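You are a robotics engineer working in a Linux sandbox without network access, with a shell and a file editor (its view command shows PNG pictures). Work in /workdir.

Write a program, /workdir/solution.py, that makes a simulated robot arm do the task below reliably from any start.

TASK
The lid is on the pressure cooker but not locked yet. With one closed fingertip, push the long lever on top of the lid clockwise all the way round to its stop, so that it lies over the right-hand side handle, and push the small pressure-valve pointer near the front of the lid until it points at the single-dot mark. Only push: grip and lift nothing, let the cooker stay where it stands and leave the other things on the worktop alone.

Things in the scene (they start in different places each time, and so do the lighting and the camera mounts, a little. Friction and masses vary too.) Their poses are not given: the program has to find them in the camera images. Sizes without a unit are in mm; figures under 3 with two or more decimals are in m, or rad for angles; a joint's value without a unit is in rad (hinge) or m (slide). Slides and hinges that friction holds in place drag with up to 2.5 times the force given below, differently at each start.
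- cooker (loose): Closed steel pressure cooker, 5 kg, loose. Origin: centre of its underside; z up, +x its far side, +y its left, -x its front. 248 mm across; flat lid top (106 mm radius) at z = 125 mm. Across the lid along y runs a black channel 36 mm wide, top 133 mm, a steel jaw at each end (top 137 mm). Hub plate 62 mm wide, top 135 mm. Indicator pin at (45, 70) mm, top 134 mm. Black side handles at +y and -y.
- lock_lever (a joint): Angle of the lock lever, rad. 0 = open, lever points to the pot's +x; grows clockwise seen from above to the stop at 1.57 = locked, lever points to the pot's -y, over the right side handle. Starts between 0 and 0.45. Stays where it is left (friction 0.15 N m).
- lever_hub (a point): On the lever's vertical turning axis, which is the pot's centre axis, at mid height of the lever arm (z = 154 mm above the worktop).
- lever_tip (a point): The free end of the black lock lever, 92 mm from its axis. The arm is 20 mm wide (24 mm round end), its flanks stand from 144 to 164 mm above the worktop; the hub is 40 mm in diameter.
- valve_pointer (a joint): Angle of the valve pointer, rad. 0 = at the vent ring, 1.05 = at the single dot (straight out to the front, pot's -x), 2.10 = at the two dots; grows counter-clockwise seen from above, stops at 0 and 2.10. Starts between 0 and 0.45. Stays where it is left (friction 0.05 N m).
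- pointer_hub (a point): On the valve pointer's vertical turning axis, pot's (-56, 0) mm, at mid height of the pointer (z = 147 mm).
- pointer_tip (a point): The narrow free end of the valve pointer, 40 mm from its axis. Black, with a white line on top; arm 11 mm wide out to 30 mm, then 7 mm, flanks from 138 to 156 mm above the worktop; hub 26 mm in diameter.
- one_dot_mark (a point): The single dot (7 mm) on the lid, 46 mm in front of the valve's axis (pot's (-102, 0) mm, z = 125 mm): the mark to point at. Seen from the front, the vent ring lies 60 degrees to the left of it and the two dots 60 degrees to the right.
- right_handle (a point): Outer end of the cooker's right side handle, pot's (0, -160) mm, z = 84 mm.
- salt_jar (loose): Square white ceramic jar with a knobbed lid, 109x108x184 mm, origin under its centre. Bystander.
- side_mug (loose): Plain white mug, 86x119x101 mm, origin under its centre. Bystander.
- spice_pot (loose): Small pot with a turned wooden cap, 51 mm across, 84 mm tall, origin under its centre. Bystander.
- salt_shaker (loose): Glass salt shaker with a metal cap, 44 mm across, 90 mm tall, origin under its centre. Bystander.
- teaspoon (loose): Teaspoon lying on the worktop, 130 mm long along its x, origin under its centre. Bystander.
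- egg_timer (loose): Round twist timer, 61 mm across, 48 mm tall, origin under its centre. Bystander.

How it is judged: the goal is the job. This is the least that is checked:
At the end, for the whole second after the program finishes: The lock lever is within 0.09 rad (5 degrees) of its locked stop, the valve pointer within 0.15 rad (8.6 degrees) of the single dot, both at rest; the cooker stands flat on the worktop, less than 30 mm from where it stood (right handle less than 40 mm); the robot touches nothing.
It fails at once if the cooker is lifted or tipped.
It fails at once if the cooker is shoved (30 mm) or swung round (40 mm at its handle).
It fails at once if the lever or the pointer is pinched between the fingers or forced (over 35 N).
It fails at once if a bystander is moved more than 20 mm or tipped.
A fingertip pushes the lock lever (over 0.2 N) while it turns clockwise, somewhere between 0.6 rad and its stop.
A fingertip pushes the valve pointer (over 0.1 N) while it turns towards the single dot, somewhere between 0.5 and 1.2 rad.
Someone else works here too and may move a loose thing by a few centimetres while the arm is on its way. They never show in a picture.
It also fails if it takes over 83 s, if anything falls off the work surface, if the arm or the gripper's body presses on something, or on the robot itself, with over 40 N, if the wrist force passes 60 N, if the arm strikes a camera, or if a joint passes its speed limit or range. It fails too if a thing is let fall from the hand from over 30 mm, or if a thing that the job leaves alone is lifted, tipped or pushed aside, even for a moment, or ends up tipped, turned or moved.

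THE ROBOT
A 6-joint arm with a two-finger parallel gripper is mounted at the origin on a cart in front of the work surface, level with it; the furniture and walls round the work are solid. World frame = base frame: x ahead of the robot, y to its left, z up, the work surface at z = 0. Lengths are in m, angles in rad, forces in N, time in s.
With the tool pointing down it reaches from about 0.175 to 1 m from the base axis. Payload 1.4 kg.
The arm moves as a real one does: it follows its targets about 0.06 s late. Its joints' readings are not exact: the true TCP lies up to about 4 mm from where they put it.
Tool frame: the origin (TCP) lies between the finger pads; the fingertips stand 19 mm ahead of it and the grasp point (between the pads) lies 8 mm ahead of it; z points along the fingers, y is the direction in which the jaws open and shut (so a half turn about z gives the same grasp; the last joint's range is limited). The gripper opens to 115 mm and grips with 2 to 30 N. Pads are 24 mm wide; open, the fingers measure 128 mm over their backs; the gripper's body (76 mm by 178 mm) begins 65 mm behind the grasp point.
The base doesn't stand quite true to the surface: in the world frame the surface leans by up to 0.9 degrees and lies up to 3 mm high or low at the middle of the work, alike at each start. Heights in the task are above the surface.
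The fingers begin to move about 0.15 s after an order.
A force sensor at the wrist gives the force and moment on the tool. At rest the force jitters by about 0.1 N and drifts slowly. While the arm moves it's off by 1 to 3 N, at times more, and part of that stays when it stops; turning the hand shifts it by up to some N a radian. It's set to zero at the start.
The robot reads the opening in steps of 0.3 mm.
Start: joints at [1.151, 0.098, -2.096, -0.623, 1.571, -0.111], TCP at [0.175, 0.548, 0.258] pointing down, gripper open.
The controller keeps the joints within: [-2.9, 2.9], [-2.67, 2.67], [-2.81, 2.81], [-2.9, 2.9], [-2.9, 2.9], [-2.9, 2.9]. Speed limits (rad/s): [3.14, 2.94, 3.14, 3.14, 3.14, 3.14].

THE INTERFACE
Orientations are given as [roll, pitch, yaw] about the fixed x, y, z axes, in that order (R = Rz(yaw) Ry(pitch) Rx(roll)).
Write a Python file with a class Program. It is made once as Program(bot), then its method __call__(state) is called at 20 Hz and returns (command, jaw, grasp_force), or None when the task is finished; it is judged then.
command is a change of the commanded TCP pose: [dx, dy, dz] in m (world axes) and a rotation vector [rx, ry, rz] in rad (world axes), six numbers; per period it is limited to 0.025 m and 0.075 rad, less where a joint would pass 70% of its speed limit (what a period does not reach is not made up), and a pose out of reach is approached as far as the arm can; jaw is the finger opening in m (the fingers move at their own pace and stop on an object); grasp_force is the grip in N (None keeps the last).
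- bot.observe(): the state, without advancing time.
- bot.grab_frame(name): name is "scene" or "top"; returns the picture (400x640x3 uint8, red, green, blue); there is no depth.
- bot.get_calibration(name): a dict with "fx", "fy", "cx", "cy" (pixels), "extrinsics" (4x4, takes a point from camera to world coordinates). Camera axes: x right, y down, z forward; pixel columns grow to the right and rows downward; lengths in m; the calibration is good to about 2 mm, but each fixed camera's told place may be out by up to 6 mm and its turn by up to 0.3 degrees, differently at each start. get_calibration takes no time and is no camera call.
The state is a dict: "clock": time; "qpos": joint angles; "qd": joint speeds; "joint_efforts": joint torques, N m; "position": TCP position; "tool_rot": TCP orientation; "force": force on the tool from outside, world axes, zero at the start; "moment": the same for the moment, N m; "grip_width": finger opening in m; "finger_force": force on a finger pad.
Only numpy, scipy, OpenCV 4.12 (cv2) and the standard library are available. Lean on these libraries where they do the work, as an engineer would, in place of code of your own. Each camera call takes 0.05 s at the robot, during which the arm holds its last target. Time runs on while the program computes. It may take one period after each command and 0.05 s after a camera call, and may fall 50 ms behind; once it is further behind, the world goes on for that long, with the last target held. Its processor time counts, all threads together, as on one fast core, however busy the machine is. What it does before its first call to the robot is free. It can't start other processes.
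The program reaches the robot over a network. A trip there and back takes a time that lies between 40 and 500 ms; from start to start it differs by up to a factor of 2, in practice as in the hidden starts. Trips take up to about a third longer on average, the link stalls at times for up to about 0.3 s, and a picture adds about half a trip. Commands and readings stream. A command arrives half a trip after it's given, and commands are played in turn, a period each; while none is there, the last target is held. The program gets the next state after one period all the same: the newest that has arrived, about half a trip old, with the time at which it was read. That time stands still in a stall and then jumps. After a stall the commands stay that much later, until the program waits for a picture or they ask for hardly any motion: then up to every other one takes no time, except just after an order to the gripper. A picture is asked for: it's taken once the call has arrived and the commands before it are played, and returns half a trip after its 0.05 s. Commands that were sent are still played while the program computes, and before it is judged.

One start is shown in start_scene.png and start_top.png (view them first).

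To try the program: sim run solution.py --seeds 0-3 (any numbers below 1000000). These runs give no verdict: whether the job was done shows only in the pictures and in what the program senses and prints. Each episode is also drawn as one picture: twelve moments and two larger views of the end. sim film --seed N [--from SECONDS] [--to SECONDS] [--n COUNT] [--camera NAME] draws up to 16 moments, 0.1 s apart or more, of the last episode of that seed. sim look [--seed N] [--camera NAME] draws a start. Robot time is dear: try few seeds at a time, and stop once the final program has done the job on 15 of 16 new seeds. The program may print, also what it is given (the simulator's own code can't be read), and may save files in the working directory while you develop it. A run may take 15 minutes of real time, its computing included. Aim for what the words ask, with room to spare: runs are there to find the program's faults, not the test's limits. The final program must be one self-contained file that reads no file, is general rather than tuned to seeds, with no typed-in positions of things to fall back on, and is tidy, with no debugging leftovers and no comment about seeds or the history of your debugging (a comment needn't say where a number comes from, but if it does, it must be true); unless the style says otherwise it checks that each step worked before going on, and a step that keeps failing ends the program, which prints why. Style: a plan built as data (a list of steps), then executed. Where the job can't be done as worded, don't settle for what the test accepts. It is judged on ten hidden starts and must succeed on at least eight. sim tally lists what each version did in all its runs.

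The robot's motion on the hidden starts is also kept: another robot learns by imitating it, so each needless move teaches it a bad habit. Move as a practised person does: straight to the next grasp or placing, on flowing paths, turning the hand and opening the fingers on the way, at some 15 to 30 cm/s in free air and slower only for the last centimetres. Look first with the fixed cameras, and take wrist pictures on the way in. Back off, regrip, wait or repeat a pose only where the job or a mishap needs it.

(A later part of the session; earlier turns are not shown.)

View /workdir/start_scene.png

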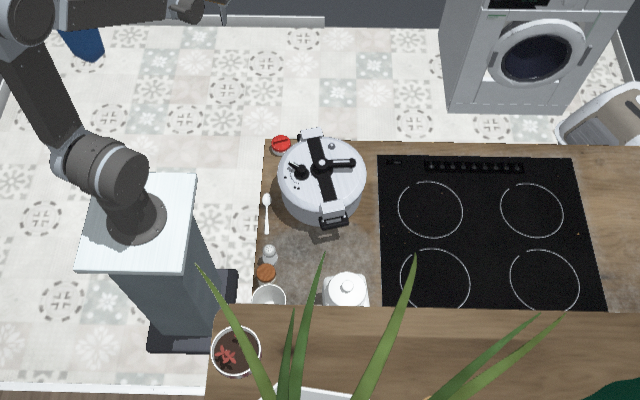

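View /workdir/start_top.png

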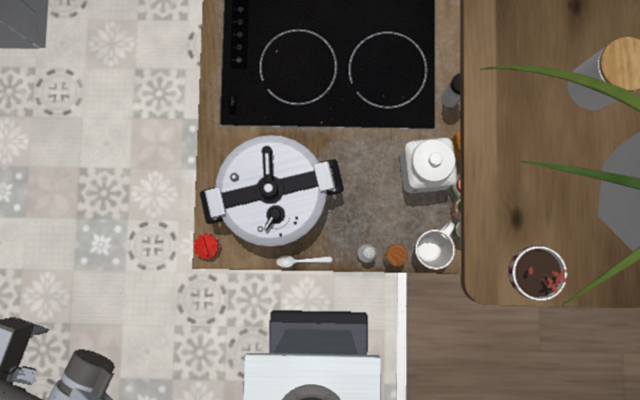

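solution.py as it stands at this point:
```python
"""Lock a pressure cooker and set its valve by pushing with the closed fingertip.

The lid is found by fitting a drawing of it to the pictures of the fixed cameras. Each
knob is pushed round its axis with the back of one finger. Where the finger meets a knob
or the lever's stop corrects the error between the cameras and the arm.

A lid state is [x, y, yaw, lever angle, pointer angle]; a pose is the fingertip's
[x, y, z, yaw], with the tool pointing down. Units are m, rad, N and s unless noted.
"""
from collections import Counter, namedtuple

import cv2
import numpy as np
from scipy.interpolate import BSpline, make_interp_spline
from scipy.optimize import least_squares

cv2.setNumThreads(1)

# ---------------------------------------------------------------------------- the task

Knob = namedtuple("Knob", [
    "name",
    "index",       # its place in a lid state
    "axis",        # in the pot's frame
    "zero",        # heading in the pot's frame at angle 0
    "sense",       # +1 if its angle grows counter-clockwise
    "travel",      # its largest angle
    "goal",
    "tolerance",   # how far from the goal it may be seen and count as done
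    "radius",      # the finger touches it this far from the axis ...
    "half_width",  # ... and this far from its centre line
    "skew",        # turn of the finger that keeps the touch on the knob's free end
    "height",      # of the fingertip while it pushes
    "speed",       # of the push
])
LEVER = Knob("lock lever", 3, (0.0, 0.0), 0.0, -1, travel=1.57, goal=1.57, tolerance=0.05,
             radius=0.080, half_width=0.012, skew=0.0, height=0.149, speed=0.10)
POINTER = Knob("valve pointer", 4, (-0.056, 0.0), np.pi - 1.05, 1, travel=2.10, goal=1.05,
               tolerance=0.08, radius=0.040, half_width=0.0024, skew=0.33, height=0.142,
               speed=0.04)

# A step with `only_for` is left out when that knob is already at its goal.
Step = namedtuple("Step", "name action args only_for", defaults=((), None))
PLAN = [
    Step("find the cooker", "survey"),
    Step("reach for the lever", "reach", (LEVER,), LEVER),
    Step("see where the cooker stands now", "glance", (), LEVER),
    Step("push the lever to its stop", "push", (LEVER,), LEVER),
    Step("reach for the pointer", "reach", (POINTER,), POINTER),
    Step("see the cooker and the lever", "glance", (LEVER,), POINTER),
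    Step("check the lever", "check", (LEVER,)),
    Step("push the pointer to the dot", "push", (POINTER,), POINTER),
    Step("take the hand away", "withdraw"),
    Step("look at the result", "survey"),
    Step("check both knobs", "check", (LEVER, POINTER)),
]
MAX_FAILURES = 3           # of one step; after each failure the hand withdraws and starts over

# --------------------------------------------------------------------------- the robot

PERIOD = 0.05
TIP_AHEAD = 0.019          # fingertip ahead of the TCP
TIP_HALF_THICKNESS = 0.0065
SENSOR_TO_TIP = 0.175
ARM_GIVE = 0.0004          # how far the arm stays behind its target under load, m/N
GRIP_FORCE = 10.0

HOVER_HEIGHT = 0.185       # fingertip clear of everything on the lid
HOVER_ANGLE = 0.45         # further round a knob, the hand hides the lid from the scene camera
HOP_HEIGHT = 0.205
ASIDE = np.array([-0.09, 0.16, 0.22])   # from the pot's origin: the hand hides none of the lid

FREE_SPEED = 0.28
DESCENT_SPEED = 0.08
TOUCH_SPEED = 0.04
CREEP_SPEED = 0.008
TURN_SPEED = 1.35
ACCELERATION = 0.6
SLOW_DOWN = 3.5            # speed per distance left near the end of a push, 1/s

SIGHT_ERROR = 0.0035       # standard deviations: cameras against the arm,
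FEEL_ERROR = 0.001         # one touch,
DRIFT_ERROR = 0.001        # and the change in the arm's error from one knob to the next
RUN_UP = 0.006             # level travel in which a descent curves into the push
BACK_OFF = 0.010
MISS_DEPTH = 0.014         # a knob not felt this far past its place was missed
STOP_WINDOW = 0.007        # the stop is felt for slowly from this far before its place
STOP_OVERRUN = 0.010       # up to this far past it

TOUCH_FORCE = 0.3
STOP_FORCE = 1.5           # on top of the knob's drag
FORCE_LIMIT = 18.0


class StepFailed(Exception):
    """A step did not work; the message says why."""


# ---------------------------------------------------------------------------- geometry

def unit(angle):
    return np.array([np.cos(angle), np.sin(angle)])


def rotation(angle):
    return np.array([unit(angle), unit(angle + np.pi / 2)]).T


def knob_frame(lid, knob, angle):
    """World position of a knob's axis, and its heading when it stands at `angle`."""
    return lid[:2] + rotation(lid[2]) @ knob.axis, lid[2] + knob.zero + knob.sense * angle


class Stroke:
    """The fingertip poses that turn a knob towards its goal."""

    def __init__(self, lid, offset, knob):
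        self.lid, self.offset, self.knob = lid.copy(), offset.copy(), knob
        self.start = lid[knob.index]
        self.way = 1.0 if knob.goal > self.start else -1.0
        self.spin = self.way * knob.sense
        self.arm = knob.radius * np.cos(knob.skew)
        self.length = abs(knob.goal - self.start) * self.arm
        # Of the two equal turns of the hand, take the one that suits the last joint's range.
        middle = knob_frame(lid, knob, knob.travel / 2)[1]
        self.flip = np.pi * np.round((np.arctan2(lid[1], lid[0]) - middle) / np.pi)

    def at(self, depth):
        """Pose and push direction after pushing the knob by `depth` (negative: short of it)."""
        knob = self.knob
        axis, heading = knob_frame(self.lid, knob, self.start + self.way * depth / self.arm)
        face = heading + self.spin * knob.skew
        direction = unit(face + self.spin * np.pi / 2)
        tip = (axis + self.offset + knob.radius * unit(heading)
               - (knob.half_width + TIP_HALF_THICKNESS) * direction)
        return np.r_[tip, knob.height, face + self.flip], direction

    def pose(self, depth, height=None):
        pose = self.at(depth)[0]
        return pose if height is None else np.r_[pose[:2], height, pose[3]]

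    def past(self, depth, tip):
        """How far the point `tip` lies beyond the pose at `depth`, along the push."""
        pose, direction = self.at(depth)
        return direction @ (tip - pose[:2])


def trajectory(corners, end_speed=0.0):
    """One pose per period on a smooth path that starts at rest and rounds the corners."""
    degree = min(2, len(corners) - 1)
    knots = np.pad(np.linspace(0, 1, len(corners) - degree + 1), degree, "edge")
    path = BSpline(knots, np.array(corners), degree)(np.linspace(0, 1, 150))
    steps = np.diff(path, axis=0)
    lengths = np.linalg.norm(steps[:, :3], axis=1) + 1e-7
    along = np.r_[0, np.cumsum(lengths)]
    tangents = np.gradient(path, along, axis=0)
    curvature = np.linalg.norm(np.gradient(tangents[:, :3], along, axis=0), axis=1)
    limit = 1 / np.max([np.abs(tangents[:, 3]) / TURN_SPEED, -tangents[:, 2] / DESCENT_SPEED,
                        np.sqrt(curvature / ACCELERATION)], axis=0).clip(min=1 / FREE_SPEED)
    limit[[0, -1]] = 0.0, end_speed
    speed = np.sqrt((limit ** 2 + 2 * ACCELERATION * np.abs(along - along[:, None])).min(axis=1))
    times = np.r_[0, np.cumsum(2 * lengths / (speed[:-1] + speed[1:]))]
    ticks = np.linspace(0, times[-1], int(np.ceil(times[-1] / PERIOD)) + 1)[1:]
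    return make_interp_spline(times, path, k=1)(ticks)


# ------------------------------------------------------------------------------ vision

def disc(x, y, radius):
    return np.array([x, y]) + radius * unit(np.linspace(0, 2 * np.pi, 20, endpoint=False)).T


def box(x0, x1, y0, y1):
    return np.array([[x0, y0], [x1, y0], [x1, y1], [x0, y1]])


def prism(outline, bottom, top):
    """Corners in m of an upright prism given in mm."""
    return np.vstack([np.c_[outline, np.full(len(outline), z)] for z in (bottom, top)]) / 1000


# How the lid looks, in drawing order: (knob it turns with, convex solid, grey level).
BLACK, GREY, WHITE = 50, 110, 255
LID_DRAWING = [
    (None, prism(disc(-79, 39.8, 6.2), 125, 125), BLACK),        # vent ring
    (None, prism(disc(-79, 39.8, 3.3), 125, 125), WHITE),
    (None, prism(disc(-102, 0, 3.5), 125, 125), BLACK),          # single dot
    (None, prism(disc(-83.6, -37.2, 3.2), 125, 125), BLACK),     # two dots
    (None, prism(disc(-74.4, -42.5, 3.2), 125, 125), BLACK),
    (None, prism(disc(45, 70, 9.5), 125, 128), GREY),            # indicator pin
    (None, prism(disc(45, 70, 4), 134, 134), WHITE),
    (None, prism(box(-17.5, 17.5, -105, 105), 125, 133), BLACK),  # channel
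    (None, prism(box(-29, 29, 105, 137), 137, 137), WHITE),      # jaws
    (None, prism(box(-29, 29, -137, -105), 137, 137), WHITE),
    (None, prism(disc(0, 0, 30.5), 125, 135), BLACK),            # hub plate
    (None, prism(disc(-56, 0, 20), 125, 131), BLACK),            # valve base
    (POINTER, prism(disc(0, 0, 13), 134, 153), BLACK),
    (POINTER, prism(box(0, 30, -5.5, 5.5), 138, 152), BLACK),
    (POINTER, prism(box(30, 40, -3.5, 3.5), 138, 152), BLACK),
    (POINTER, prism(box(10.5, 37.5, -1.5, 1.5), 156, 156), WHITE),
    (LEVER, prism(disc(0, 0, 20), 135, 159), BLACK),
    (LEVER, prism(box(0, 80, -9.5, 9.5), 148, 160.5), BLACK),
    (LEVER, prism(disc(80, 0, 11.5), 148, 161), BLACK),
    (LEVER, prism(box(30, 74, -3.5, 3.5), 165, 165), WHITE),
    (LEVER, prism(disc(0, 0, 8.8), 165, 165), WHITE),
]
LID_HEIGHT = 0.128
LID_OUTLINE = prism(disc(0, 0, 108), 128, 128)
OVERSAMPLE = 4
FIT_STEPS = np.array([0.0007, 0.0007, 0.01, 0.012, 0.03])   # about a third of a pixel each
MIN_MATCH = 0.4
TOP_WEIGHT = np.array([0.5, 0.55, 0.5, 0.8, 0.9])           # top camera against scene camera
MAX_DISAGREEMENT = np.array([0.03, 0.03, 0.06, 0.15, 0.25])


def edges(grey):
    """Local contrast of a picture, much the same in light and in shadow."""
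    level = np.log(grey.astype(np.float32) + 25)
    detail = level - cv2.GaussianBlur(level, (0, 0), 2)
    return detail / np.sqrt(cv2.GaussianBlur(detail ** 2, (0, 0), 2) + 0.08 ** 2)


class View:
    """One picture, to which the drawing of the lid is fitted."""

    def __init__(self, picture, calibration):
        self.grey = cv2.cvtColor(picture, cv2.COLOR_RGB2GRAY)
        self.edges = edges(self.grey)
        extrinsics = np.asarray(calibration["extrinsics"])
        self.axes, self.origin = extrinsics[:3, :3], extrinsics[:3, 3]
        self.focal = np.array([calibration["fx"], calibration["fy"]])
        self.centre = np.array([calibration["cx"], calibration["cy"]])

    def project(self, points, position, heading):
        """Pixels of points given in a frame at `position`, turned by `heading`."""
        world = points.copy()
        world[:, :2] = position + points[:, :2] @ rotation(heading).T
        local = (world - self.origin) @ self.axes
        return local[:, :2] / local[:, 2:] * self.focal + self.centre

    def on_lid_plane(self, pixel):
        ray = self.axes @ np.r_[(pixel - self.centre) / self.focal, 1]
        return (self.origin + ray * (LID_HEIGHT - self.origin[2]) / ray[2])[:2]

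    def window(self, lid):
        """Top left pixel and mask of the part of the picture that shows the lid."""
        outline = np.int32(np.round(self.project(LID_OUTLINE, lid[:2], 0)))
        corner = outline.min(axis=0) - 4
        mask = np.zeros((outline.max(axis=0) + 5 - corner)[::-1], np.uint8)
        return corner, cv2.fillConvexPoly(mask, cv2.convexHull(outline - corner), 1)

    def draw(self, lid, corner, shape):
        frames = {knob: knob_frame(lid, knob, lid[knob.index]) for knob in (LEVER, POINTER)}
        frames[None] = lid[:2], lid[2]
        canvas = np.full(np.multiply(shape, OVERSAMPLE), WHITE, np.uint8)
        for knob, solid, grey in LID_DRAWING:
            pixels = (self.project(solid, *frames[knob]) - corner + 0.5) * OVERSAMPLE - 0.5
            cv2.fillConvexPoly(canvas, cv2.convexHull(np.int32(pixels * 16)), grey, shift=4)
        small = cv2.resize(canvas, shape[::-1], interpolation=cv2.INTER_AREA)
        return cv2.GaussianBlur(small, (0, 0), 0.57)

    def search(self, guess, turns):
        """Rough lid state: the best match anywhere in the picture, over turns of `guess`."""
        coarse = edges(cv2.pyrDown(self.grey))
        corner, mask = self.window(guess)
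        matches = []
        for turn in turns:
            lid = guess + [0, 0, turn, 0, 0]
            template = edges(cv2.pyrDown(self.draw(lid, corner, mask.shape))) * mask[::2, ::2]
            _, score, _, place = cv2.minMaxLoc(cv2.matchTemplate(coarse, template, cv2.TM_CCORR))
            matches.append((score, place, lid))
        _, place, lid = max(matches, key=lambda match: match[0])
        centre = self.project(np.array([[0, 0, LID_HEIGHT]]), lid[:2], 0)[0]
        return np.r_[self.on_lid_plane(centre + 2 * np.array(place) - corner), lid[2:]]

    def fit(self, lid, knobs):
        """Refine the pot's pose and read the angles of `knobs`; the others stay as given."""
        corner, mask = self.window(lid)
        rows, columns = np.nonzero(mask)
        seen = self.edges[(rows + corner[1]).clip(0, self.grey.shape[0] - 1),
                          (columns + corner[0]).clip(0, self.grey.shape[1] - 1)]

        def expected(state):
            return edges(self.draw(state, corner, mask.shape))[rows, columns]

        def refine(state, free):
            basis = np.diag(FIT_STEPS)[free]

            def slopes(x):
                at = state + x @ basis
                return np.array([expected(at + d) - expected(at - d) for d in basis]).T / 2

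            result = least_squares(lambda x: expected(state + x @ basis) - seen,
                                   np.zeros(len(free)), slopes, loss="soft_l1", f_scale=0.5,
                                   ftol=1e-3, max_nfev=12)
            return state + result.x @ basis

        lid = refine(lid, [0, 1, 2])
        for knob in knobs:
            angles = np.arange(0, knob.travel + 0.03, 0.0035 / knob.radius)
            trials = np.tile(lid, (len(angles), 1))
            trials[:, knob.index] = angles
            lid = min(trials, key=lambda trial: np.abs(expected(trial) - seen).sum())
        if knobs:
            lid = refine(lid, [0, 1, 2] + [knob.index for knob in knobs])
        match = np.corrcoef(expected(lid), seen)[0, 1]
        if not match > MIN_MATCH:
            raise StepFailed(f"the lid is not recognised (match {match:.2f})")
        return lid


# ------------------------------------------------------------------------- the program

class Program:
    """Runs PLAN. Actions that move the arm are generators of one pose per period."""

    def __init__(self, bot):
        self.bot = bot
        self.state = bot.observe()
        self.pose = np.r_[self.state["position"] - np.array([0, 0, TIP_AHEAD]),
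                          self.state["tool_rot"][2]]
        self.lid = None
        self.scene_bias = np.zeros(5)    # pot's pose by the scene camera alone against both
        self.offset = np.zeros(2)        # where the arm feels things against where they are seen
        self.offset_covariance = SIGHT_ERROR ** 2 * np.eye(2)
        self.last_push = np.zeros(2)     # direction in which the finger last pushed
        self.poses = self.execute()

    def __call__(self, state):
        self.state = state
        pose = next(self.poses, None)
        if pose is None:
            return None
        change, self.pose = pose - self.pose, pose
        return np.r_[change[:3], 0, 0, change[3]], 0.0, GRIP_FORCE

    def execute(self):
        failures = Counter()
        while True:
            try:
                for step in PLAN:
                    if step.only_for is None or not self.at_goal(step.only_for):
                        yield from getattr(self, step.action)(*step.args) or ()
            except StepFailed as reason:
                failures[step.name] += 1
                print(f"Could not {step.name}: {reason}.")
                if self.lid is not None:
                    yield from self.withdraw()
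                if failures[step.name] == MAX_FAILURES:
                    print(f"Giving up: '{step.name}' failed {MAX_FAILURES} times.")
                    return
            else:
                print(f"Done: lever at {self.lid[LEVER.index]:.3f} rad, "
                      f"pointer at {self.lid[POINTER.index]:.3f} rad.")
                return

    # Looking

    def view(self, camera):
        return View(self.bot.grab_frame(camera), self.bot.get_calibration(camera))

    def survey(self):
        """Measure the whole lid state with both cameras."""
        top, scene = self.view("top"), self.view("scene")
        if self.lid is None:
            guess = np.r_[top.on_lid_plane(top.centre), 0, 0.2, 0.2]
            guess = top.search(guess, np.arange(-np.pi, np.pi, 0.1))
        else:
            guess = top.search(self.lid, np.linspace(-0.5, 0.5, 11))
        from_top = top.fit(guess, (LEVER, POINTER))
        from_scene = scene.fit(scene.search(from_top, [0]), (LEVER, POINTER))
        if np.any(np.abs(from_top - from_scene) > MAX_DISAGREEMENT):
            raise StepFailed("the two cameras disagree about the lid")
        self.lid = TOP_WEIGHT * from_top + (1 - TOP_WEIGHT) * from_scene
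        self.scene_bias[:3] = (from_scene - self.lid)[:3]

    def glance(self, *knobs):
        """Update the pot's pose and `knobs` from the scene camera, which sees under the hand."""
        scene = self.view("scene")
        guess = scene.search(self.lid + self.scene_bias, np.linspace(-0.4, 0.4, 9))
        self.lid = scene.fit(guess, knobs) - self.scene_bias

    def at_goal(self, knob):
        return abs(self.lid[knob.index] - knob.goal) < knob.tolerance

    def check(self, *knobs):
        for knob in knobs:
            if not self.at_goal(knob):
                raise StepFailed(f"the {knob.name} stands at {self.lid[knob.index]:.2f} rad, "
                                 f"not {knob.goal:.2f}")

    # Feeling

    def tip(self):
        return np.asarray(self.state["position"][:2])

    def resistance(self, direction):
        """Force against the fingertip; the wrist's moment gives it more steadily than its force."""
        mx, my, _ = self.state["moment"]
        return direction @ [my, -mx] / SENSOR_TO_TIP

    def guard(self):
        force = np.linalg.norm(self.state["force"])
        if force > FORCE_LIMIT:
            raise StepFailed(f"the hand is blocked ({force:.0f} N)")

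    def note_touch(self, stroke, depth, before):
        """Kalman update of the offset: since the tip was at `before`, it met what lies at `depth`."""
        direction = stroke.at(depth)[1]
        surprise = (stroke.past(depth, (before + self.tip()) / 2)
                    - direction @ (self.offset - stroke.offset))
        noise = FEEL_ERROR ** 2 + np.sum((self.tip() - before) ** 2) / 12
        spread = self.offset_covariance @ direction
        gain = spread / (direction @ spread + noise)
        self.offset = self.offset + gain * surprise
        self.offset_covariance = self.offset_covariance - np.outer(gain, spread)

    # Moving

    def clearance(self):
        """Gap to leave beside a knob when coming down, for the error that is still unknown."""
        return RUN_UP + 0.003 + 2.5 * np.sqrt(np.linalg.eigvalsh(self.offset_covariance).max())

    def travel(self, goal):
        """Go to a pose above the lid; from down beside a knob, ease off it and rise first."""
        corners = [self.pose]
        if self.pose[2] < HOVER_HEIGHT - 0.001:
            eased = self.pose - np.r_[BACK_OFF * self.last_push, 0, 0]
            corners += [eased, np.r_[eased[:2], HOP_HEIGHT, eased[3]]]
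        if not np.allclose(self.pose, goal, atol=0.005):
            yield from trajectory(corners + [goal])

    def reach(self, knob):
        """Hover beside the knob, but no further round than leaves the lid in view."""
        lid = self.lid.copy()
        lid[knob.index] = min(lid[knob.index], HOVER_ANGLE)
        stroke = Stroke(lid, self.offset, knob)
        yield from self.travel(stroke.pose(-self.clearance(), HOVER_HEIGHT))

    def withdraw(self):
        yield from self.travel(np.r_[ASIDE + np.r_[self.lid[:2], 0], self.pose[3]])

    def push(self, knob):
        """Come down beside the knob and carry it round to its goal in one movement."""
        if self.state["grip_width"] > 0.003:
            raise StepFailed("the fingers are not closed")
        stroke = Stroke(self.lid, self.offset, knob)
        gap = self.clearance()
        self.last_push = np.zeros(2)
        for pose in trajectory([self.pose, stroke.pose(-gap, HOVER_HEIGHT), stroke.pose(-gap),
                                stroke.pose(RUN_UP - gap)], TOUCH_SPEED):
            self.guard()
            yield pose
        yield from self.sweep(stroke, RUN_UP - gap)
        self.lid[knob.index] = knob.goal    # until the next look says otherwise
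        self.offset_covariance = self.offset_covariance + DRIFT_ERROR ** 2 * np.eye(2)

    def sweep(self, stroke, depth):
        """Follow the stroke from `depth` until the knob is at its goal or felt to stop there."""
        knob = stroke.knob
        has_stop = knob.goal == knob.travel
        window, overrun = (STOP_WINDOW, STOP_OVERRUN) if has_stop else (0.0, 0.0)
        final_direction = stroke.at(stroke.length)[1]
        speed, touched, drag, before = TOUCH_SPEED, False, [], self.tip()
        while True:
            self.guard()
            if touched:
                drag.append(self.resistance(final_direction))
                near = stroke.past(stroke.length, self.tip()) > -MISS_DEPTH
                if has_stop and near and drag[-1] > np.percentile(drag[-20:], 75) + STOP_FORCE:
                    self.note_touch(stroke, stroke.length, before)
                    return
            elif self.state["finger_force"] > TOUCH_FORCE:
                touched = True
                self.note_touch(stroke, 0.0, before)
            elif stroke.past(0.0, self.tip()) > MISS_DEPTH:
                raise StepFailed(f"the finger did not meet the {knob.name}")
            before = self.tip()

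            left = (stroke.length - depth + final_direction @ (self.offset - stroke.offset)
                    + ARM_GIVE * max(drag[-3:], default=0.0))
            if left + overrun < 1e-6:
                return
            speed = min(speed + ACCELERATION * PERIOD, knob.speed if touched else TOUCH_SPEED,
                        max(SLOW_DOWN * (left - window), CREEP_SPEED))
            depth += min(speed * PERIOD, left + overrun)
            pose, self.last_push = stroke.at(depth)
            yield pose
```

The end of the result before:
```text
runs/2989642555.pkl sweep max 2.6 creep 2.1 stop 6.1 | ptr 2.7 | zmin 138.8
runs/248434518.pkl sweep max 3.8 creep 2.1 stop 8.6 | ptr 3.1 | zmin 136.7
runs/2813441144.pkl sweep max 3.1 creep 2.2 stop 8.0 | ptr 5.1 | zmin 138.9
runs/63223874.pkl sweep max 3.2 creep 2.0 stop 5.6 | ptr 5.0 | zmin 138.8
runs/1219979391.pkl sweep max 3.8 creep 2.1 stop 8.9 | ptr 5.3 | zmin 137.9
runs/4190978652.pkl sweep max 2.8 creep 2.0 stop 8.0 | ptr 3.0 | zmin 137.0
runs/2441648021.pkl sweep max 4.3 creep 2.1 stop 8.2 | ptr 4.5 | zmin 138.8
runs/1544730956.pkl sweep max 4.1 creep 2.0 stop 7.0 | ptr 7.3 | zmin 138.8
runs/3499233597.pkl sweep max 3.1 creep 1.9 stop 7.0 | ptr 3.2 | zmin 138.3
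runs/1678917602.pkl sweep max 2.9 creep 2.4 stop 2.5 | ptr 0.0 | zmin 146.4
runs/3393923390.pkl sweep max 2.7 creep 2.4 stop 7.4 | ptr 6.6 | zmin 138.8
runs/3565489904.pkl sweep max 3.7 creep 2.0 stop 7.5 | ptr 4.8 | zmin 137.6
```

```bash
cd /workdir; python3 - <<'E'
s=open('solution.py').read()
def R(a,b):
    global s
    assert s.count(a)==1,a
    s=s.replace(a,b)
R("speed=0.10)","speed=0.08)")
R("        self.lid = None\n","        self.lid = self.first_lid = None\n")
R("""        self.scene_bias[:3] = (from_scene - self.lid)[:3]
""","""        self.scene_bias[:3] = (from_scene - self.lid)[:3]
        if self.first_lid is None:
            self.first_lid = self.lid.copy()
""")
R("""                print(f"Done: lever at {self.lid[LEVER.index]:.3f} rad, "
                      f"pointer at {self.lid[POINTER.index]:.3f} rad.")
                return
""","""                self.report()
                return

    def report(self):
        moved = self.lid - self.first_lid
        print(f"Done: lever at {self.lid[LEVER.index]:.3f} rad, pointer at "
              f"{self.lid[POINTER.index]:.3f} rad; cooker {1000 * np.hypot(*moved[:2]):.1f} mm "
              f"and {abs(moved[2]):.3f} rad from where it was first seen.")
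""")
open('solution.py','w').write(s)
E
(cat solution.py wrap.py inj.py; echo "SHIFT=np.array([0.03,0.03,0,0,0]);BAD='lock lever';EXTRA=-0.025") > i2.py
sim run i2.py --seeds 11
```

```text
seed 11: ran (24.39 s, 0.92 s of it while the program computed)
  peaks (forces smoothed over 0.04 s; joint_speed as a share of its limit): {'wrist_N': 9.43, 'joint_speed': 0.37}
  printed:
    survey 0.0 [ 0.57   -0.0075  0.052   0.4332  0.3927] sc-top [ 0.0003 -0.0019  0.0028 -0.0078 -0.0324]
    glance 3.93 d [-0.0297 -0.0299  0.0015  0.      0.    ]
    touch lock lever 5.7 -6.0 [2.0006 5.0136]
    glance 10.51 d [-0.0002 -0.0001 -0.0014 -0.1004  0.    ]
    Could not check the lever: the lock lever stands at 1.47 rad, not 1.57.
    survey 11.88 [ 0.5702 -0.0075  0.0554  1.4791  0.3894] sc-top [ 0.0002 -0.0021  0.0006 -0.0042 -0.0374]
    glance 14.03 d [ 0.     -0.0001 -0.001   0.      0.    ]
    touch lock lever 16.08 -7.2 [8.8844 3.0152]
    touch lock lever 16.8 -6.5 [8.7224 3.0977]
    glance 18.2 d [-0.0008 -0.0002 -0.011   0.0056  0.    ]
    touch valve pointer 19.81 0.0 [8.7223 3.083 ]
    survey 22.06 [ 0.5694 -0.0078  0.043   1.5797  1.0935] sc-top [ 0.0004 -0.0021  0.0008 -0.0054 -0.0348]
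    Done: lever at 1.580 rad, pointer at 1.094 rad; cooker 0.7 mm and 0.009 rad from where it was first seen.
    file 1678917602 [0.84, 0.84, 0.81, 0.76, 0.75, 0.77, 0.68, 0.75, 0.74, 0.76] moved [-0.0009 -0.0003 -0.0106]
seed 11 drawn, picture: /workdir/pics/film_26_11.png
1 run
```

```bash
cd /workdir; sed -n 1,90p solution.py; sed -n '/^class Program/,$p' solution.py; awk 'length>100' solution.py; python3 -m pyflakes solution.py 2>&1 | head -3
```

```bash
cd /workdir; sim run solution.py --seeds 100-107 | grep -v printed
```

```text
"""Lock a pressure cooker and set its valve by pushing with the closed fingertip.

The lid is found by fitting a drawing of it to the pictures of the fixed cameras. Each
knob is pushed round its axis with the back of one finger. Where the finger meets a knob
or the lever's stop corrects the error between the cameras and the arm.

A lid state is [x, y, yaw, lever angle, pointer angle]; a pose is the fingertip's
[x, y, z, yaw], with the tool pointing down. Units are m, rad, N and s unless noted.
"""
from collections import Counter, namedtuple

import cv2
import numpy as np
from scipy.interpolate import BSpline, make_interp_spline
from scipy.optimize import least_squares

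cv2.setNumThreads(1)

# ---------------------------------------------------------------------------- the task

Knob = namedtuple("Knob", [
    "name",
    "index",       # its place in a lid state
    "axis",        # in the pot's frame
    "zero",        # heading in the pot's frame at angle 0
    "sense",       # +1 if its angle grows counter-clockwise
    "travel",      # its largest angle
    "goal",
    "tolerance",   # how far from the goal it may be seen and count as done
    "radius",      # the finger touches it this far from the axis ...
    "half_width",  # ... and this far from its centre line
    "skew",        # turn of the finger that keeps the touch on the knob's free end
    "height",      # of the fingertip while it pushes
    "speed",       # of the push
])
LEVER = Knob("lock lever", 3, (0.0, 0.0), 0.0, -1, travel=1.57, goal=1.57, tolerance=0.05,
             radius=0.080, half_width=0.012, skew=0.0, height=0.149, speed=0.08)
POINTER = Knob("valve pointer", 4, (-0.056, 0.0), np.pi - 1.05, 1, travel=2.10, goal=1.05,
               tolerance=0.08, radius=0.040, half_width=0.0024, skew=0.33, height=0.142,
               speed=0.04)

# A step with `only_for` is left out when that knob is already at its goal.
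Step = namedtuple("Step", "name action args only_for", defaults=((), None))
PLAN = [
    Step("find the cooker", "survey"),
    Step("reach for the lever", "reach", (LEVER,), LEVER),
    Step("see where the cooker stands now", "glance", (), LEVER),
    Step("push the lever to its stop", "push", (LEVER,), LEVER),
    Step("reach for the pointer", "reach", (POINTER,), POINTER),
    Step("see the cooker and the lever", "glance", (LEVER,), POINTER),
    Step("check the lever", "check", (LEVER,)),
    Step("push the pointer to the dot", "push", (POINTER,), POINTER),
    Step("take the hand away", "withdraw"),
    Step("look at the result", "survey"),
    Step("check both knobs", "check", (LEVER, POINTER)),
]
MAX_FAILURES = 3           # of one step; after each failure the hand withdraws and starts over

# --------------------------------------------------------------------------- the robot

PERIOD = 0.05
TIP_AHEAD = 0.019          # fingertip ahead of the TCP
TIP_HALF_THICKNESS = 0.0065
SENSOR_TO_TIP = 0.175
ARM_GIVE = 0.0004          # how far the arm stays behind its target under load, m/N
GRIP_FORCE = 10.0

HOVER_HEIGHT = 0.185       # fingertip clear of everything on the lid
HOVER_ANGLE = 0.45         # further round a knob, the hand hides the lid from the scene camera
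HOP_HEIGHT = 0.205
ASIDE = np.array([-0.09, 0.16, 0.22])   # from the pot's origin: the hand hides none of the lid

FREE_SPEED = 0.28
DESCENT_SPEED = 0.08
TOUCH_SPEED = 0.04
CREEP_SPEED = 0.008
TURN_SPEED = 1.35
ACCELERATION = 0.6
SLOW_DOWN = 3.5            # speed per distance left near the end of a push, 1/s

SIGHT_ERROR = 0.0035       # standard deviations: cameras against the arm,
FEEL_ERROR = 0.001         # one touch,
DRIFT_ERROR = 0.001        # and the change in the arm's error from one knob to the next
RUN_UP = 0.006             # level travel in which a descent curves into the push
BACK_OFF = 0.010
MISS_DEPTH = 0.014         # a knob not felt this far past its place was missed
STOP_WINDOW = 0.007        # the stop is felt for slowly from this far before its place
STOP_OVERRUN = 0.010       # up to this far past it

TOUCH_FORCE = 0.3
class Program:
    """Runs PLAN. Actions that move the arm are generators of one pose per period."""

    def __init__(self, bot):
        self.bot = bot
        self.state = bot.observe()
        self.pose = np.r_[self.state["position"] - np.array([0, 0, TIP_AHEAD]),
                          self.state["tool_rot"][2]]
        self.lid = self.first_lid = None
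        self.scene_bias = np.zeros(5)    # pot's pose by the scene camera alone against both
        self.offset = np.zeros(2)        # where the arm feels things against where they are seen
        self.offset_covariance = SIGHT_ERROR ** 2 * np.eye(2)
        self.last_push = np.zeros(2)     # direction in which the finger last pushed
        self.poses = self.execute()

    def __call__(self, state):
        self.state = state
        pose = next(self.poses, None)
        if pose is None:
            return None
        change, self.pose = pose - self.pose, pose
        return np.r_[change[:3], 0, 0, change[3]], 0.0, GRIP_FORCE

    def execute(self):
        failures = Counter()
        while True:
            try:
                for step in PLAN:
                    if step.only_for is None or not self.at_goal(step.only_for):
                        yield from getattr(self, step.action)(*step.args) or ()
            except StepFailed as reason:
                failures[step.name] += 1
                print(f"Could not {step.name}: {reason}.")
                if self.lid is not None:
                    yield from self.withdraw()
                if failures[step.name] == MAX_FAILURES:
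                    print(f"Giving up: '{step.name}' failed {MAX_FAILURES} times.")
                    return
            else:
                self.report()
                return

    def report(self):
        moved = self.lid - self.first_lid
        print(f"Done: lever at {self.lid[LEVER.index]:.3f} rad, pointer at "
              f"{self.lid[POINTER.index]:.3f} rad; cooker {1000 * np.hypot(*moved[:2]):.1f} mm "
              f"and {abs(moved[2]):.3f} rad from where it was first seen.")

    # Looking

    def view(self, camera):
        return View(self.bot.grab_frame(camera), self.bot.get_calibration(camera))

    def survey(self):
        """Measure the whole lid state with both cameras."""
        top, scene = self.view("top"), self.view("scene")
        if self.lid is None:
            guess = np.r_[top.on_lid_plane(top.centre), 0, 0.2, 0.2]
            guess = top.search(guess, np.arange(-np.pi, np.pi, 0.1))
        else:
            guess = top.search(self.lid, np.linspace(-0.5, 0.5, 11))
        from_top = top.fit(guess, (LEVER, POINTER))
        from_scene = scene.fit(scene.search(from_top, [0]), (LEVER, POINTER))
        if np.any(np.abs(from_top - from_scene) > MAX_DISAGREEMENT):
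            raise StepFailed("the two cameras disagree about the lid")
        self.lid = TOP_WEIGHT * from_top + (1 - TOP_WEIGHT) * from_scene
        self.scene_bias[:3] = (from_scene - self.lid)[:3]
        if self.first_lid is None:
            self.first_lid = self.lid.copy()

    def glance(self, *knobs):
        """Update the pot's pose and `knobs` from the scene camera, which sees under the hand."""
        scene = self.view("scene")
        guess = scene.search(self.lid + self.scene_bias, np.linspace(-0.4, 0.4, 9))
        self.lid = scene.fit(guess, knobs) - self.scene_bias

    def at_goal(self, knob):
        return abs(self.lid[knob.index] - knob.goal) < knob.tolerance

    def check(self, *knobs):
        for knob in knobs:
            if not self.at_goal(knob):
                raise StepFailed(f"the {knob.name} stands at {self.lid[knob.index]:.2f} rad, "
                                 f"not {knob.goal:.2f}")

    # Feeling

    def tip(self):
        return np.asarray(self.state["position"][:2])

    def resistance(self, direction):
        """Force against the fingertip; the wrist's moment gives it more steadily than its force."""
        mx, my, _ = self.state["moment"]
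        return direction @ [my, -mx] / SENSOR_TO_TIP

    def guard(self):
        force = np.linalg.norm(self.state["force"])
        if force > FORCE_LIMIT:
            raise StepFailed(f"the hand is blocked ({force:.0f} N)")

    def note_touch(self, stroke, depth, before):
        """Kalman update of the offset: since the tip was at `before`, it met what lies at `depth`."""
        direction = stroke.at(depth)[1]
        surprise = (stroke.past(depth, (before + self.tip()) / 2)
                    - direction @ (self.offset - stroke.offset))
        noise = FEEL_ERROR ** 2 + np.sum((self.tip() - before) ** 2) / 12
        spread = self.offset_covariance @ direction
        gain = spread / (direction @ spread + noise)
        self.offset = self.offset + gain * surprise
        self.offset_covariance = self.offset_covariance - np.outer(gain, spread)

    # Moving

    def clearance(self):
        """Gap to leave beside a knob when coming down, for the error that is still unknown."""
        return RUN_UP + 0.003 + 2.5 * np.sqrt(np.linalg.eigvalsh(self.offset_covariance).max())

    def travel(self, goal):
        """Go to a pose above the lid; from down beside a knob, ease off it and rise first."""
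        corners = [self.pose]
        if self.pose[2] < HOVER_HEIGHT - 0.001:
            eased = self.pose - np.r_[BACK_OFF * self.last_push, 0, 0]
            corners += [eased, np.r_[eased[:2], HOP_HEIGHT, eased[3]]]
        if not np.allclose(self.pose, goal, atol=0.005):
            yield from trajectory(corners + [goal])

    def reach(self, knob):
        """Hover beside the knob, but no further round than leaves the lid in view."""
        lid = self.lid.copy()
        lid[knob.index] = min(lid[knob.index], HOVER_ANGLE)
        stroke = Stroke(lid, self.offset, knob)
        yield from self.travel(stroke.pose(-self.clearance(), HOVER_HEIGHT))

    def withdraw(self):
        yield from self.travel(np.r_[ASIDE + np.r_[self.lid[:2], 0], self.pose[3]])

    def push(self, knob):
        """Come down beside the knob and carry it round to its goal in one movement."""
        if self.state["grip_width"] > 0.003:
            raise StepFailed("the fingers are not closed")
        stroke = Stroke(self.lid, self.offset, knob)
        gap = self.clearance()
        self.last_push = np.zeros(2)
        for pose in trajectory([self.pose, stroke.pose(-gap, HOVER_HEIGHT), stroke.pose(-gap),
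                                stroke.pose(RUN_UP - gap)], TOUCH_SPEED):
            self.guard()
            yield pose
        yield from self.sweep(stroke, RUN_UP - gap)
        self.lid[knob.index] = knob.goal    # until the next look says otherwise
        self.offset_covariance = self.offset_covariance + DRIFT_ERROR ** 2 * np.eye(2)

    def sweep(self, stroke, depth):
        """Follow the stroke from `depth` until the knob is at its goal or felt to stop there."""
        knob = stroke.knob
        has_stop = knob.goal == knob.travel
        window, overrun = (STOP_WINDOW, STOP_OVERRUN) if has_stop else (0.0, 0.0)
        final_direction = stroke.at(stroke.length)[1]
        speed, touched, drag, before = TOUCH_SPEED, False, [], self.tip()
        while True:
            self.guard()
            if touched:
                drag.append(self.resistance(final_direction))
                near = stroke.past(stroke.length, self.tip()) > -MISS_DEPTH
                if has_stop and near and drag[-1] > np.percentile(drag[-20:], 75) + STOP_FORCE:
                    self.note_touch(stroke, stroke.length, before)
                    return
            elif self.state["finger_force"] > TOUCH_FORCE:
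                touched = True
                self.note_touch(stroke, 0.0, before)
            elif stroke.past(0.0, self.tip()) > MISS_DEPTH:
                raise StepFailed(f"the finger did not meet the {knob.name}")
            before = self.tip()

            left = (stroke.length - depth + final_direction @ (self.offset - stroke.offset)
                    + ARM_GIVE * max(drag[-3:], default=0.0))
            if left + overrun < 1e-6:
                return
            speed = min(speed + ACCELERATION * PERIOD, knob.speed if touched else TOUCH_SPEED,
                        max(SLOW_DOWN * (left - window), CREEP_SPEED))
            depth += min(speed * PERIOD, left + overrun)
            pose, self.last_push = stroke.at(depth)
            yield pose
        """Kalman update of the offset: since the tip was at `before`, it met what lies at `depth`."""
```

```text
seed 100: ran (15.63 s, 0.55 s of it while the program computed)
  peaks (forces smoothed over 0.04 s; joint_speed as a share of its limit): {'wrist_N': 7.08, 'joint_speed': 0.35}
    Done: lever at 1.575 rad, pointer at 1.090 rad; cooker 0.7 mm and 0.011 rad from where it was first seen.
seed 101: ran (15.75 s, 0.64 s of it while the program computed)
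  peaks (forces smoothed over 0.04 s; joint_speed as a share of its limit): {'wrist_N': 9.03, 'joint_speed': 0.36}
    Done: lever at 1.585 rad, pointer at 1.047 rad; cooker 0.8 mm and 0.011 rad from where it was first seen.
seed 102: ran (15.86 s, 0.62 s of it while the program computed)
  peaks (forces smoothed over 0.04 s; joint_speed as a share of its limit): {'wrist_N': 8.48, 'joint_speed': 0.37}
    Done: lever at 1.567 rad, pointer at 1.093 rad; cooker 0.9 mm and 0.013 rad from where it was first seen.
seed 103: ran (15.6 s, 0.58 s of it while the program computed)
  peaks (forces smoothed over 0.04 s; joint_speed as a share of its limit): {'wrist_N': 7.48, 'joint_speed': 0.37}
    Done: lever at 1.585 rad, pointer at 1.050 rad; cooker 1.3 mm and 0.018 rad from where it was first seen.
seed 104: ran (15.28 s, 0.59 s of it while the program computed)
  peaks (forces smoothed over 0.04 s; joint_speed as a share of its limit): {'wrist_N': 9.44, 'joint_speed': 0.35}
    Done: lever at 1.580 rad, pointer at 1.069 rad; cooker 0.8 mm and 0.010 rad from where it was first seen.
seed 105: ran (15.22 s, 0.58 s of it while the program computed)
  peaks (forces smoothed over 0.04 s; joint_speed as a share of its limit): {'wrist_N': 8.58, 'joint_speed': 0.36}
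    Done: lever at 1.578 rad, pointer at 1.033 rad; cooker 0.7 mm and 0.010 rad from where it was first seen.
seed 106: ran (15.97 s, 0.58 s of it while the program computed)
  peaks (forces smoothed over 0.04 s; joint_speed as a share of its limit): {'wrist_N': 8.29, 'joint_speed': 0.36}
    Done: lever at 1.579 rad, pointer at 1.076 rad; cooker 1.1 mm and 0.017 rad from where it was first seen.
seed 107: ran (15.98 s, 0.59 s of it while the program computed)
  peaks (forces smoothed over 0.04 s; joint_speed as a share of its limit): {'wrist_N': 7.39, 'joint_speed': 0.35}
    Done: lever at 1.582 rad, pointer at 1.084 rad; cooker 0.8 mm and 0.010 rad from where it was first seen.
seed 100 drawn, picture: /workdir/pics/film_34_100.png
seed 101 drawn, picture: /workdir/pics/film_34_101.png
seed 102 drawn, picture: /workdir/pics/film_34_102.png
seed 103 drawn, picture: /workdir/pics/film_34_103.png
seed 104 drawn, picture: /workdir/pics/film_34_104.png
seed 105 drawn, picture: /workdir/pics/film_34_105.png
seed 106 drawn, picture: /workdir/pics/film_34_106.png
seed 107 drawn, picture: /workdir/pics/film_34_107.png
8 run
```

```bash
cd /workdir; sed -i 's/the hand hides none of the lid/both cameras see both knobs/; s/"""Kalman update of the offset: since the tip was at `before`, it met what lies at `depth`."""/"""Kalman update of the offset: the tip, last at `before`, met what lies at `depth`."""/' solution.py; sim run solution.py --seeds 108-115 | grep -v printed; sim tally
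```

View /workdir/pics/film_34_102.png

```text
seed 108: ran (15.21 s, 0.6 s of it while the program computed)
  peaks (forces smoothed over 0.04 s; joint_speed as a share of its limit): {'wrist_N': 9.91, 'joint_speed': 0.36}
    Done: lever at 1.578 rad, pointer at 1.088 rad; cooker 0.7 mm and 0.009 rad from where it was first seen.
seed 109: ran (15.62 s, 0.56 s of it while the program computed)
  peaks (forces smoothed over 0.04 s; joint_speed as a share of its limit): {'wrist_N': 6.87, 'joint_speed': 0.36}
    Done: lever at 1.579 rad, pointer at 1.094 rad; cooker 0.7 mm and 0.009 rad from where it was first seen.
seed 110: ran (15.08 s, 0.61 s of it while the program computed)
  peaks (forces smoothed over 0.04 s; joint_speed as a share of its limit): {'wrist_N': 6.88, 'joint_speed': 0.36}
    Done: lever at 1.575 rad, pointer at 1.051 rad; cooker 0.9 mm and 0.011 rad from where it was first seen.
seed 111: ran (15.92 s, 0.59 s of it while the program computed)
  peaks (forces smoothed over 0.04 s; joint_speed as a share of its limit): {'wrist_N': 7.28, 'joint_speed': 0.36}
    Done: lever at 1.577 rad, pointer at 1.081 rad; cooker 1.0 mm and 0.014 rad from where it was first seen.
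seed 112: ran (15.57 s, 0.6 s of it while the program computed)
  peaks (forces smoothed over 0.04 s; joint_speed as a share of its limit): {'wrist_N': 8.89, 'joint_speed': 0.35}
    Done: lever at 1.579 rad, pointer at 1.067 rad; cooker 1.0 mm and 0.015 rad from where it was first seen.
seed 113: ran (15.63 s, 0.57 s of it while the program computed)
  peaks (forces smoothed over 0.04 s; joint_speed as a share of its limit): {'wrist_N': 9.45, 'joint_speed': 0.36}
    Done: lever at 1.581 rad, pointer at 1.078 rad; cooker 0.7 mm and 0.011 rad from where it was first seen.
seed 114: ran (14.45 s, 0.58 s of it while the program computed)
  peaks (forces smoothed over 0.04 s; joint_speed as a share of its limit): {'wrist_N': 8.29, 'joint_speed': 0.35}
    Done: lever at 1.578 rad, pointer at 1.059 rad; cooker 1.0 mm and 0.011 rad from where it was first seen.
seed 115: ran (14.56 s, 0.63 s of it while the program computed)
  peaks (forces smoothed over 0.04 s; joint_speed as a share of its limit): {'wrist_N': 11.2, 'joint_speed': 0.37}
    Done: lever at 1.579 rad, pointer at 1.066 rad; cooker 0.2 mm and 0.003 rad from where it was first seen.
seed 108 drawn, picture: /workdir/pics/film_42_108.png
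seed 109 drawn, picture: /workdir/pics/film_42_109.png
seed 110 drawn, picture: /workdir/pics/film_42_110.png
seed 111 drawn, picture: /workdir/pics/film_42_111.png
seed 112 drawn, picture: /workdir/pics/film_42_112.png
seed 113 drawn, picture: /workdir/pics/film_42_113.png
seed 114 drawn, picture: /workdir/pics/film_42_114.png
seed 115 drawn, picture: /workdir/pics/film_42_115.png
8 run
version 1, probe.py: 12 runs, on seeds 0-11; peak wrist force 0 N, highest fall 0 mm, largest shift of a thing to be left alone 1 mm
version 2, probe2.py: 1 runs, on seeds 0; peak wrist force 10 N, highest fall 0 mm, largest shift of a thing to be left alone 1 mm
version 3, dev.py: 4 runs, on seeds 0-3; peak wrist force 11 N, highest fall 0 mm, largest shift of a thing to be left alone 1 mm
version 4, dev.py: 6 runs, on seeds 4-9; peak wrist force 9 N, highest fall 0 mm, largest shift of a thing to be left alone 1 mm
version 5, i1.py: 1 runs, on seeds 10; peak wrist force 9 N, highest fall 0 mm, largest shift of a thing to be left alone 2 mm
version 6, i2.py: 1 runs, on seeds 11; peak wrist force 3 N, highest fall 0 mm, largest shift of a thing to be left alone 0 mm
version 7, i2.py: 1 runs, on seeds 11; peak wrist force 9 N, highest fall 0 mm, largest shift of a thing to be left alone 1 mm
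version 8, solution.py: 8 runs, on seeds 100-107; peak wrist force 9 N, highest fall 0 mm, largest shift of a thing to be left alone 1 mm
version 9, solution.py as it stands: 8 runs, on seeds 108-115; peak wrist force 11 N, highest fall 0 mm, largest shift of a thing to be left alone 1 mm
```

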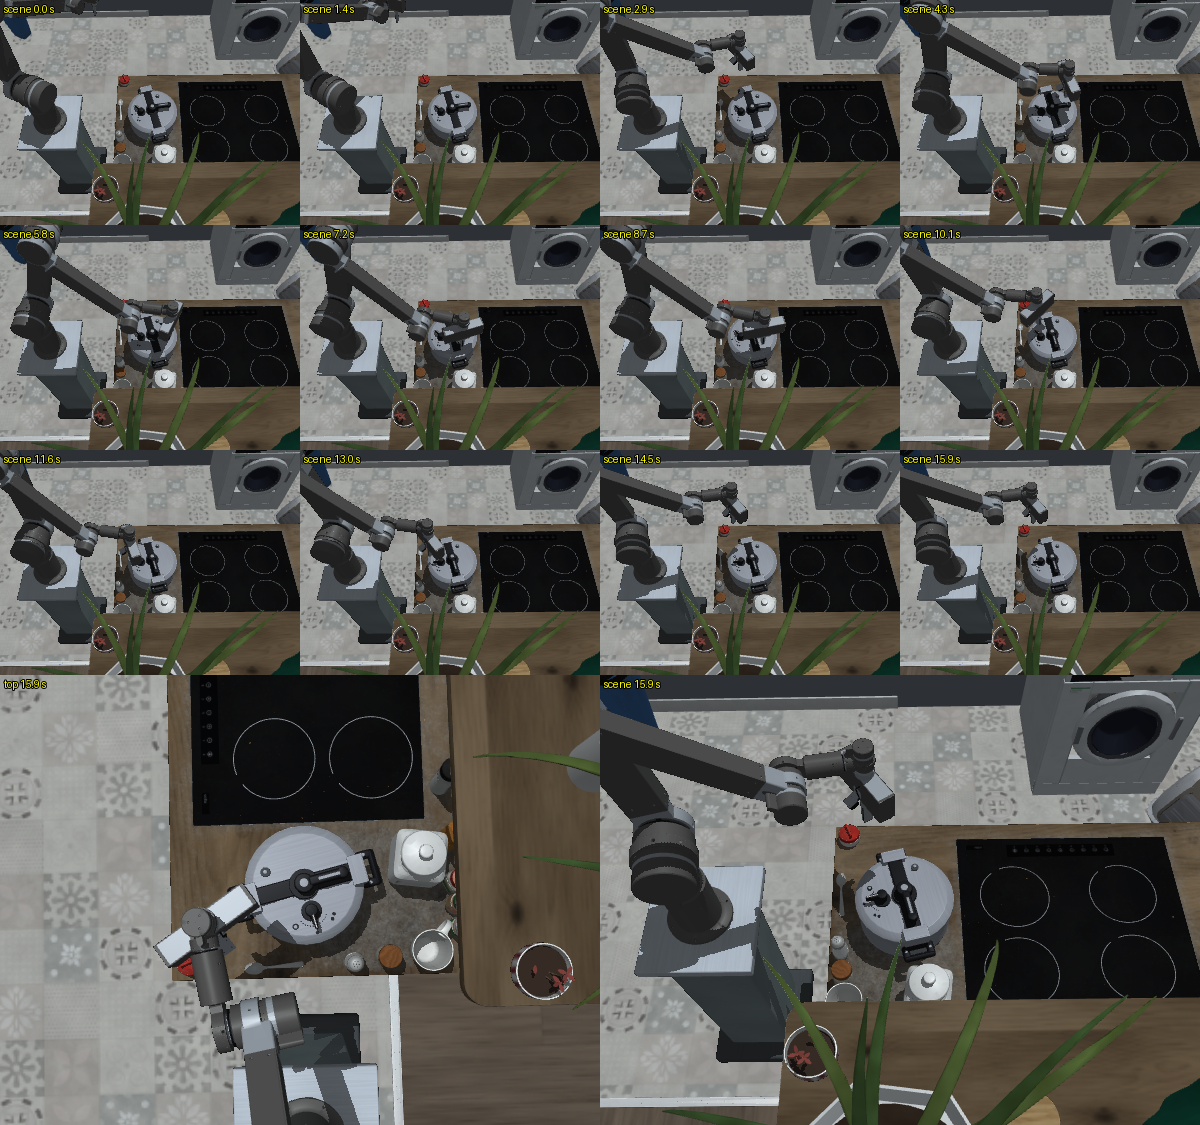

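```bash
cd /workdir; python3 - <<'E'
import cv2,glob,numpy as np
f=sorted(glob.glob('pics/film_34_1*.png'))+sorted(glob.glob('pics/film_42_1*.png'))
o=[cv2.resize(cv2.imread(x)[790:980,180:400],None,fx=2,fy=2,interpolation=cv2.INTER_CUBIC) for x in f]
cv2.imwrite('pics/all.png',np.vstack([np.hstack(o[i:i+4]) for i in range(0,16,4)]))
E
mkdir -p dev && mv probe*.py per.py geo.py mont.py zoom.py show.py wrap.py dev.py tv.py an.py endv.py df.py inj.py i1.py i2.py mm.py dr.py data runs dev/; rm -rf __pycache__; ls
```

View /workdir/pics/all.png

```text
dev
pics
solution.py
start_scene.png
start_top.png
```

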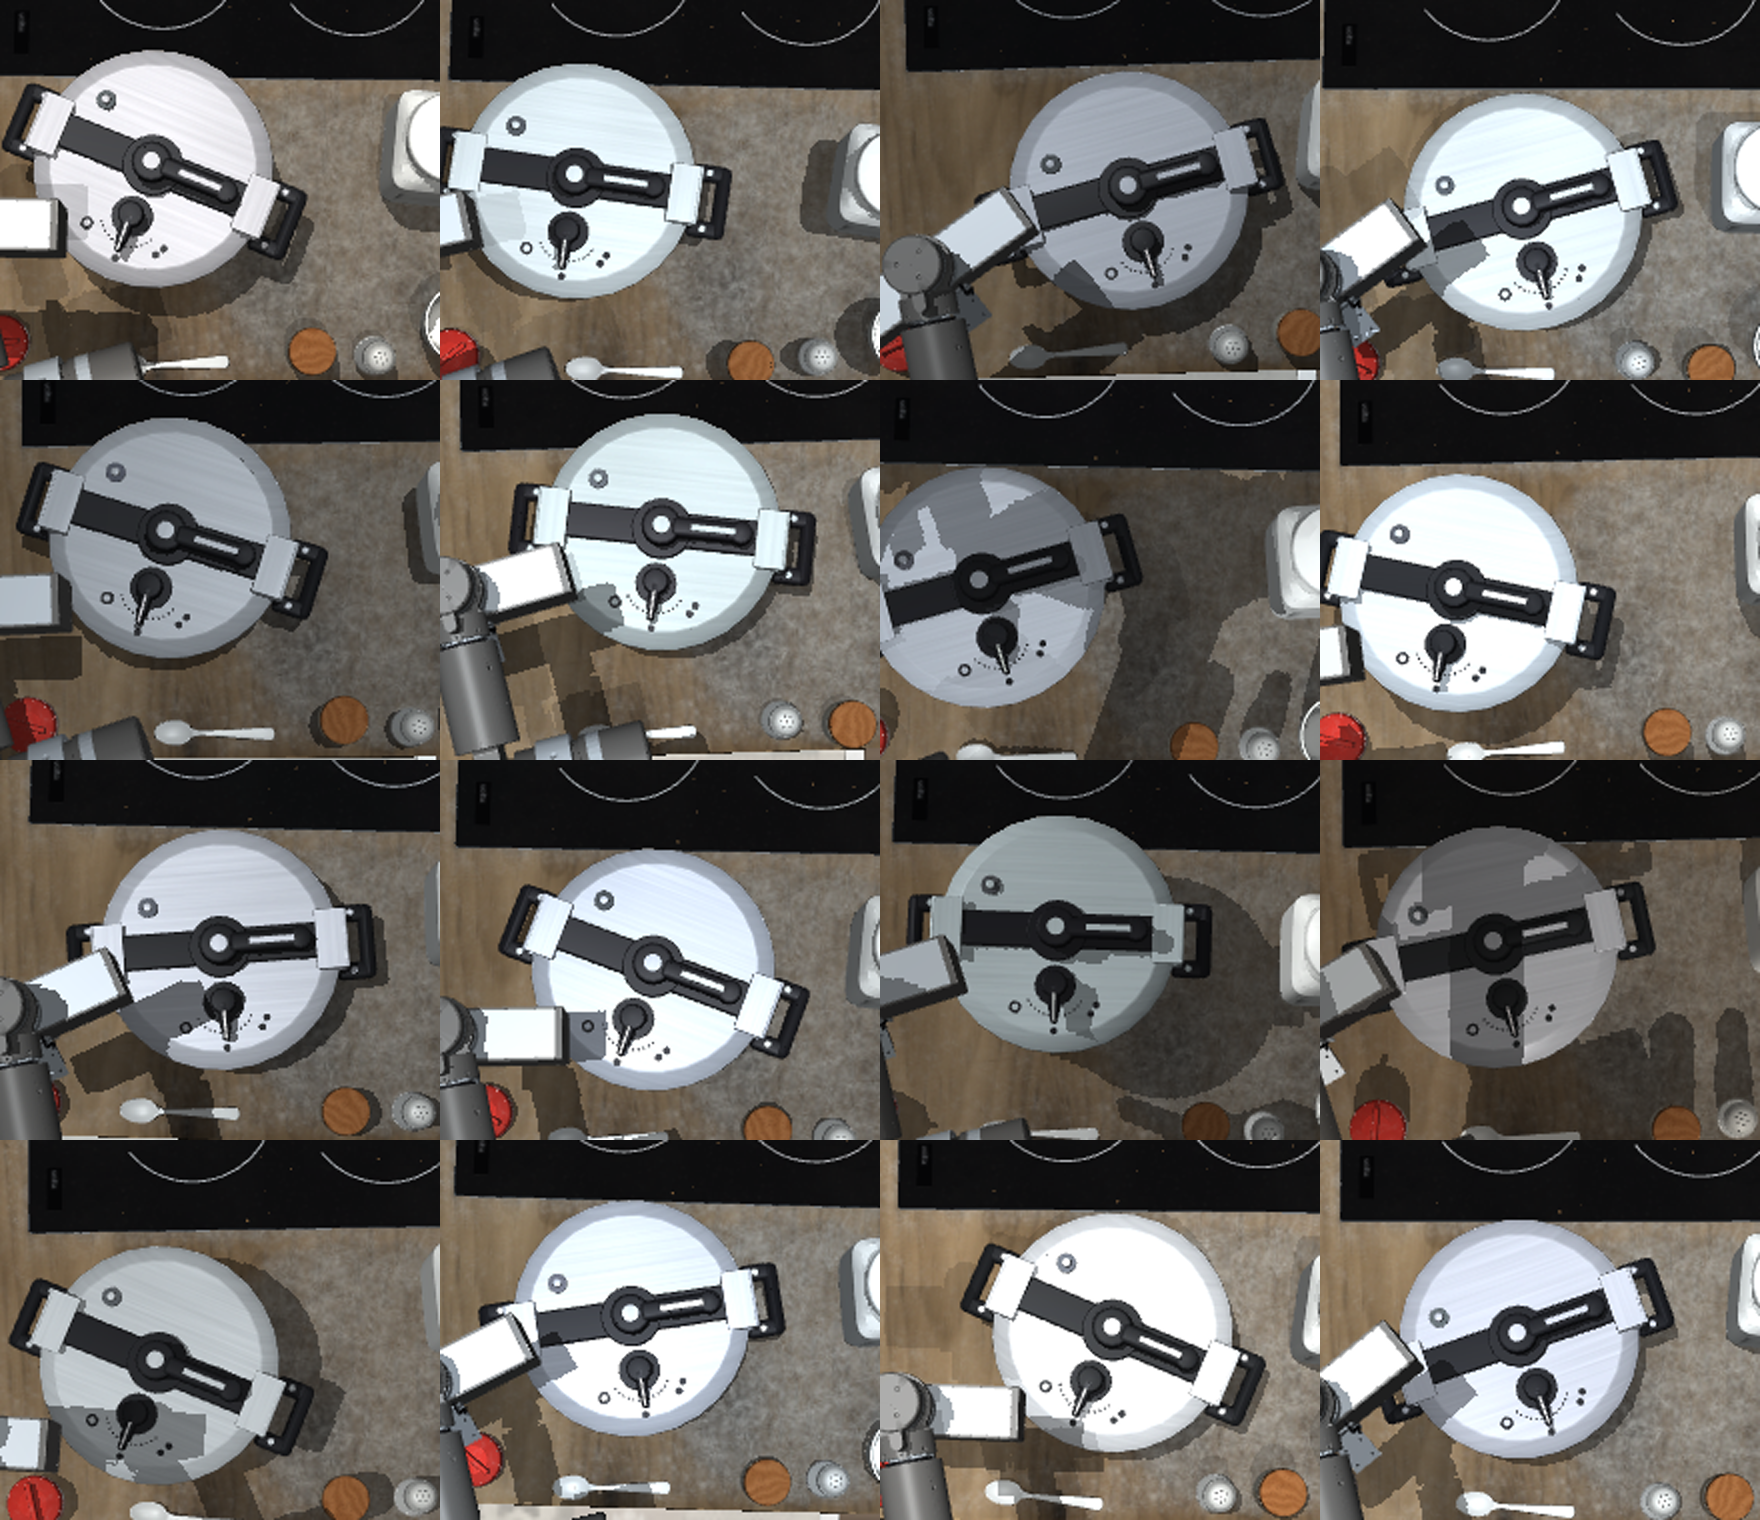

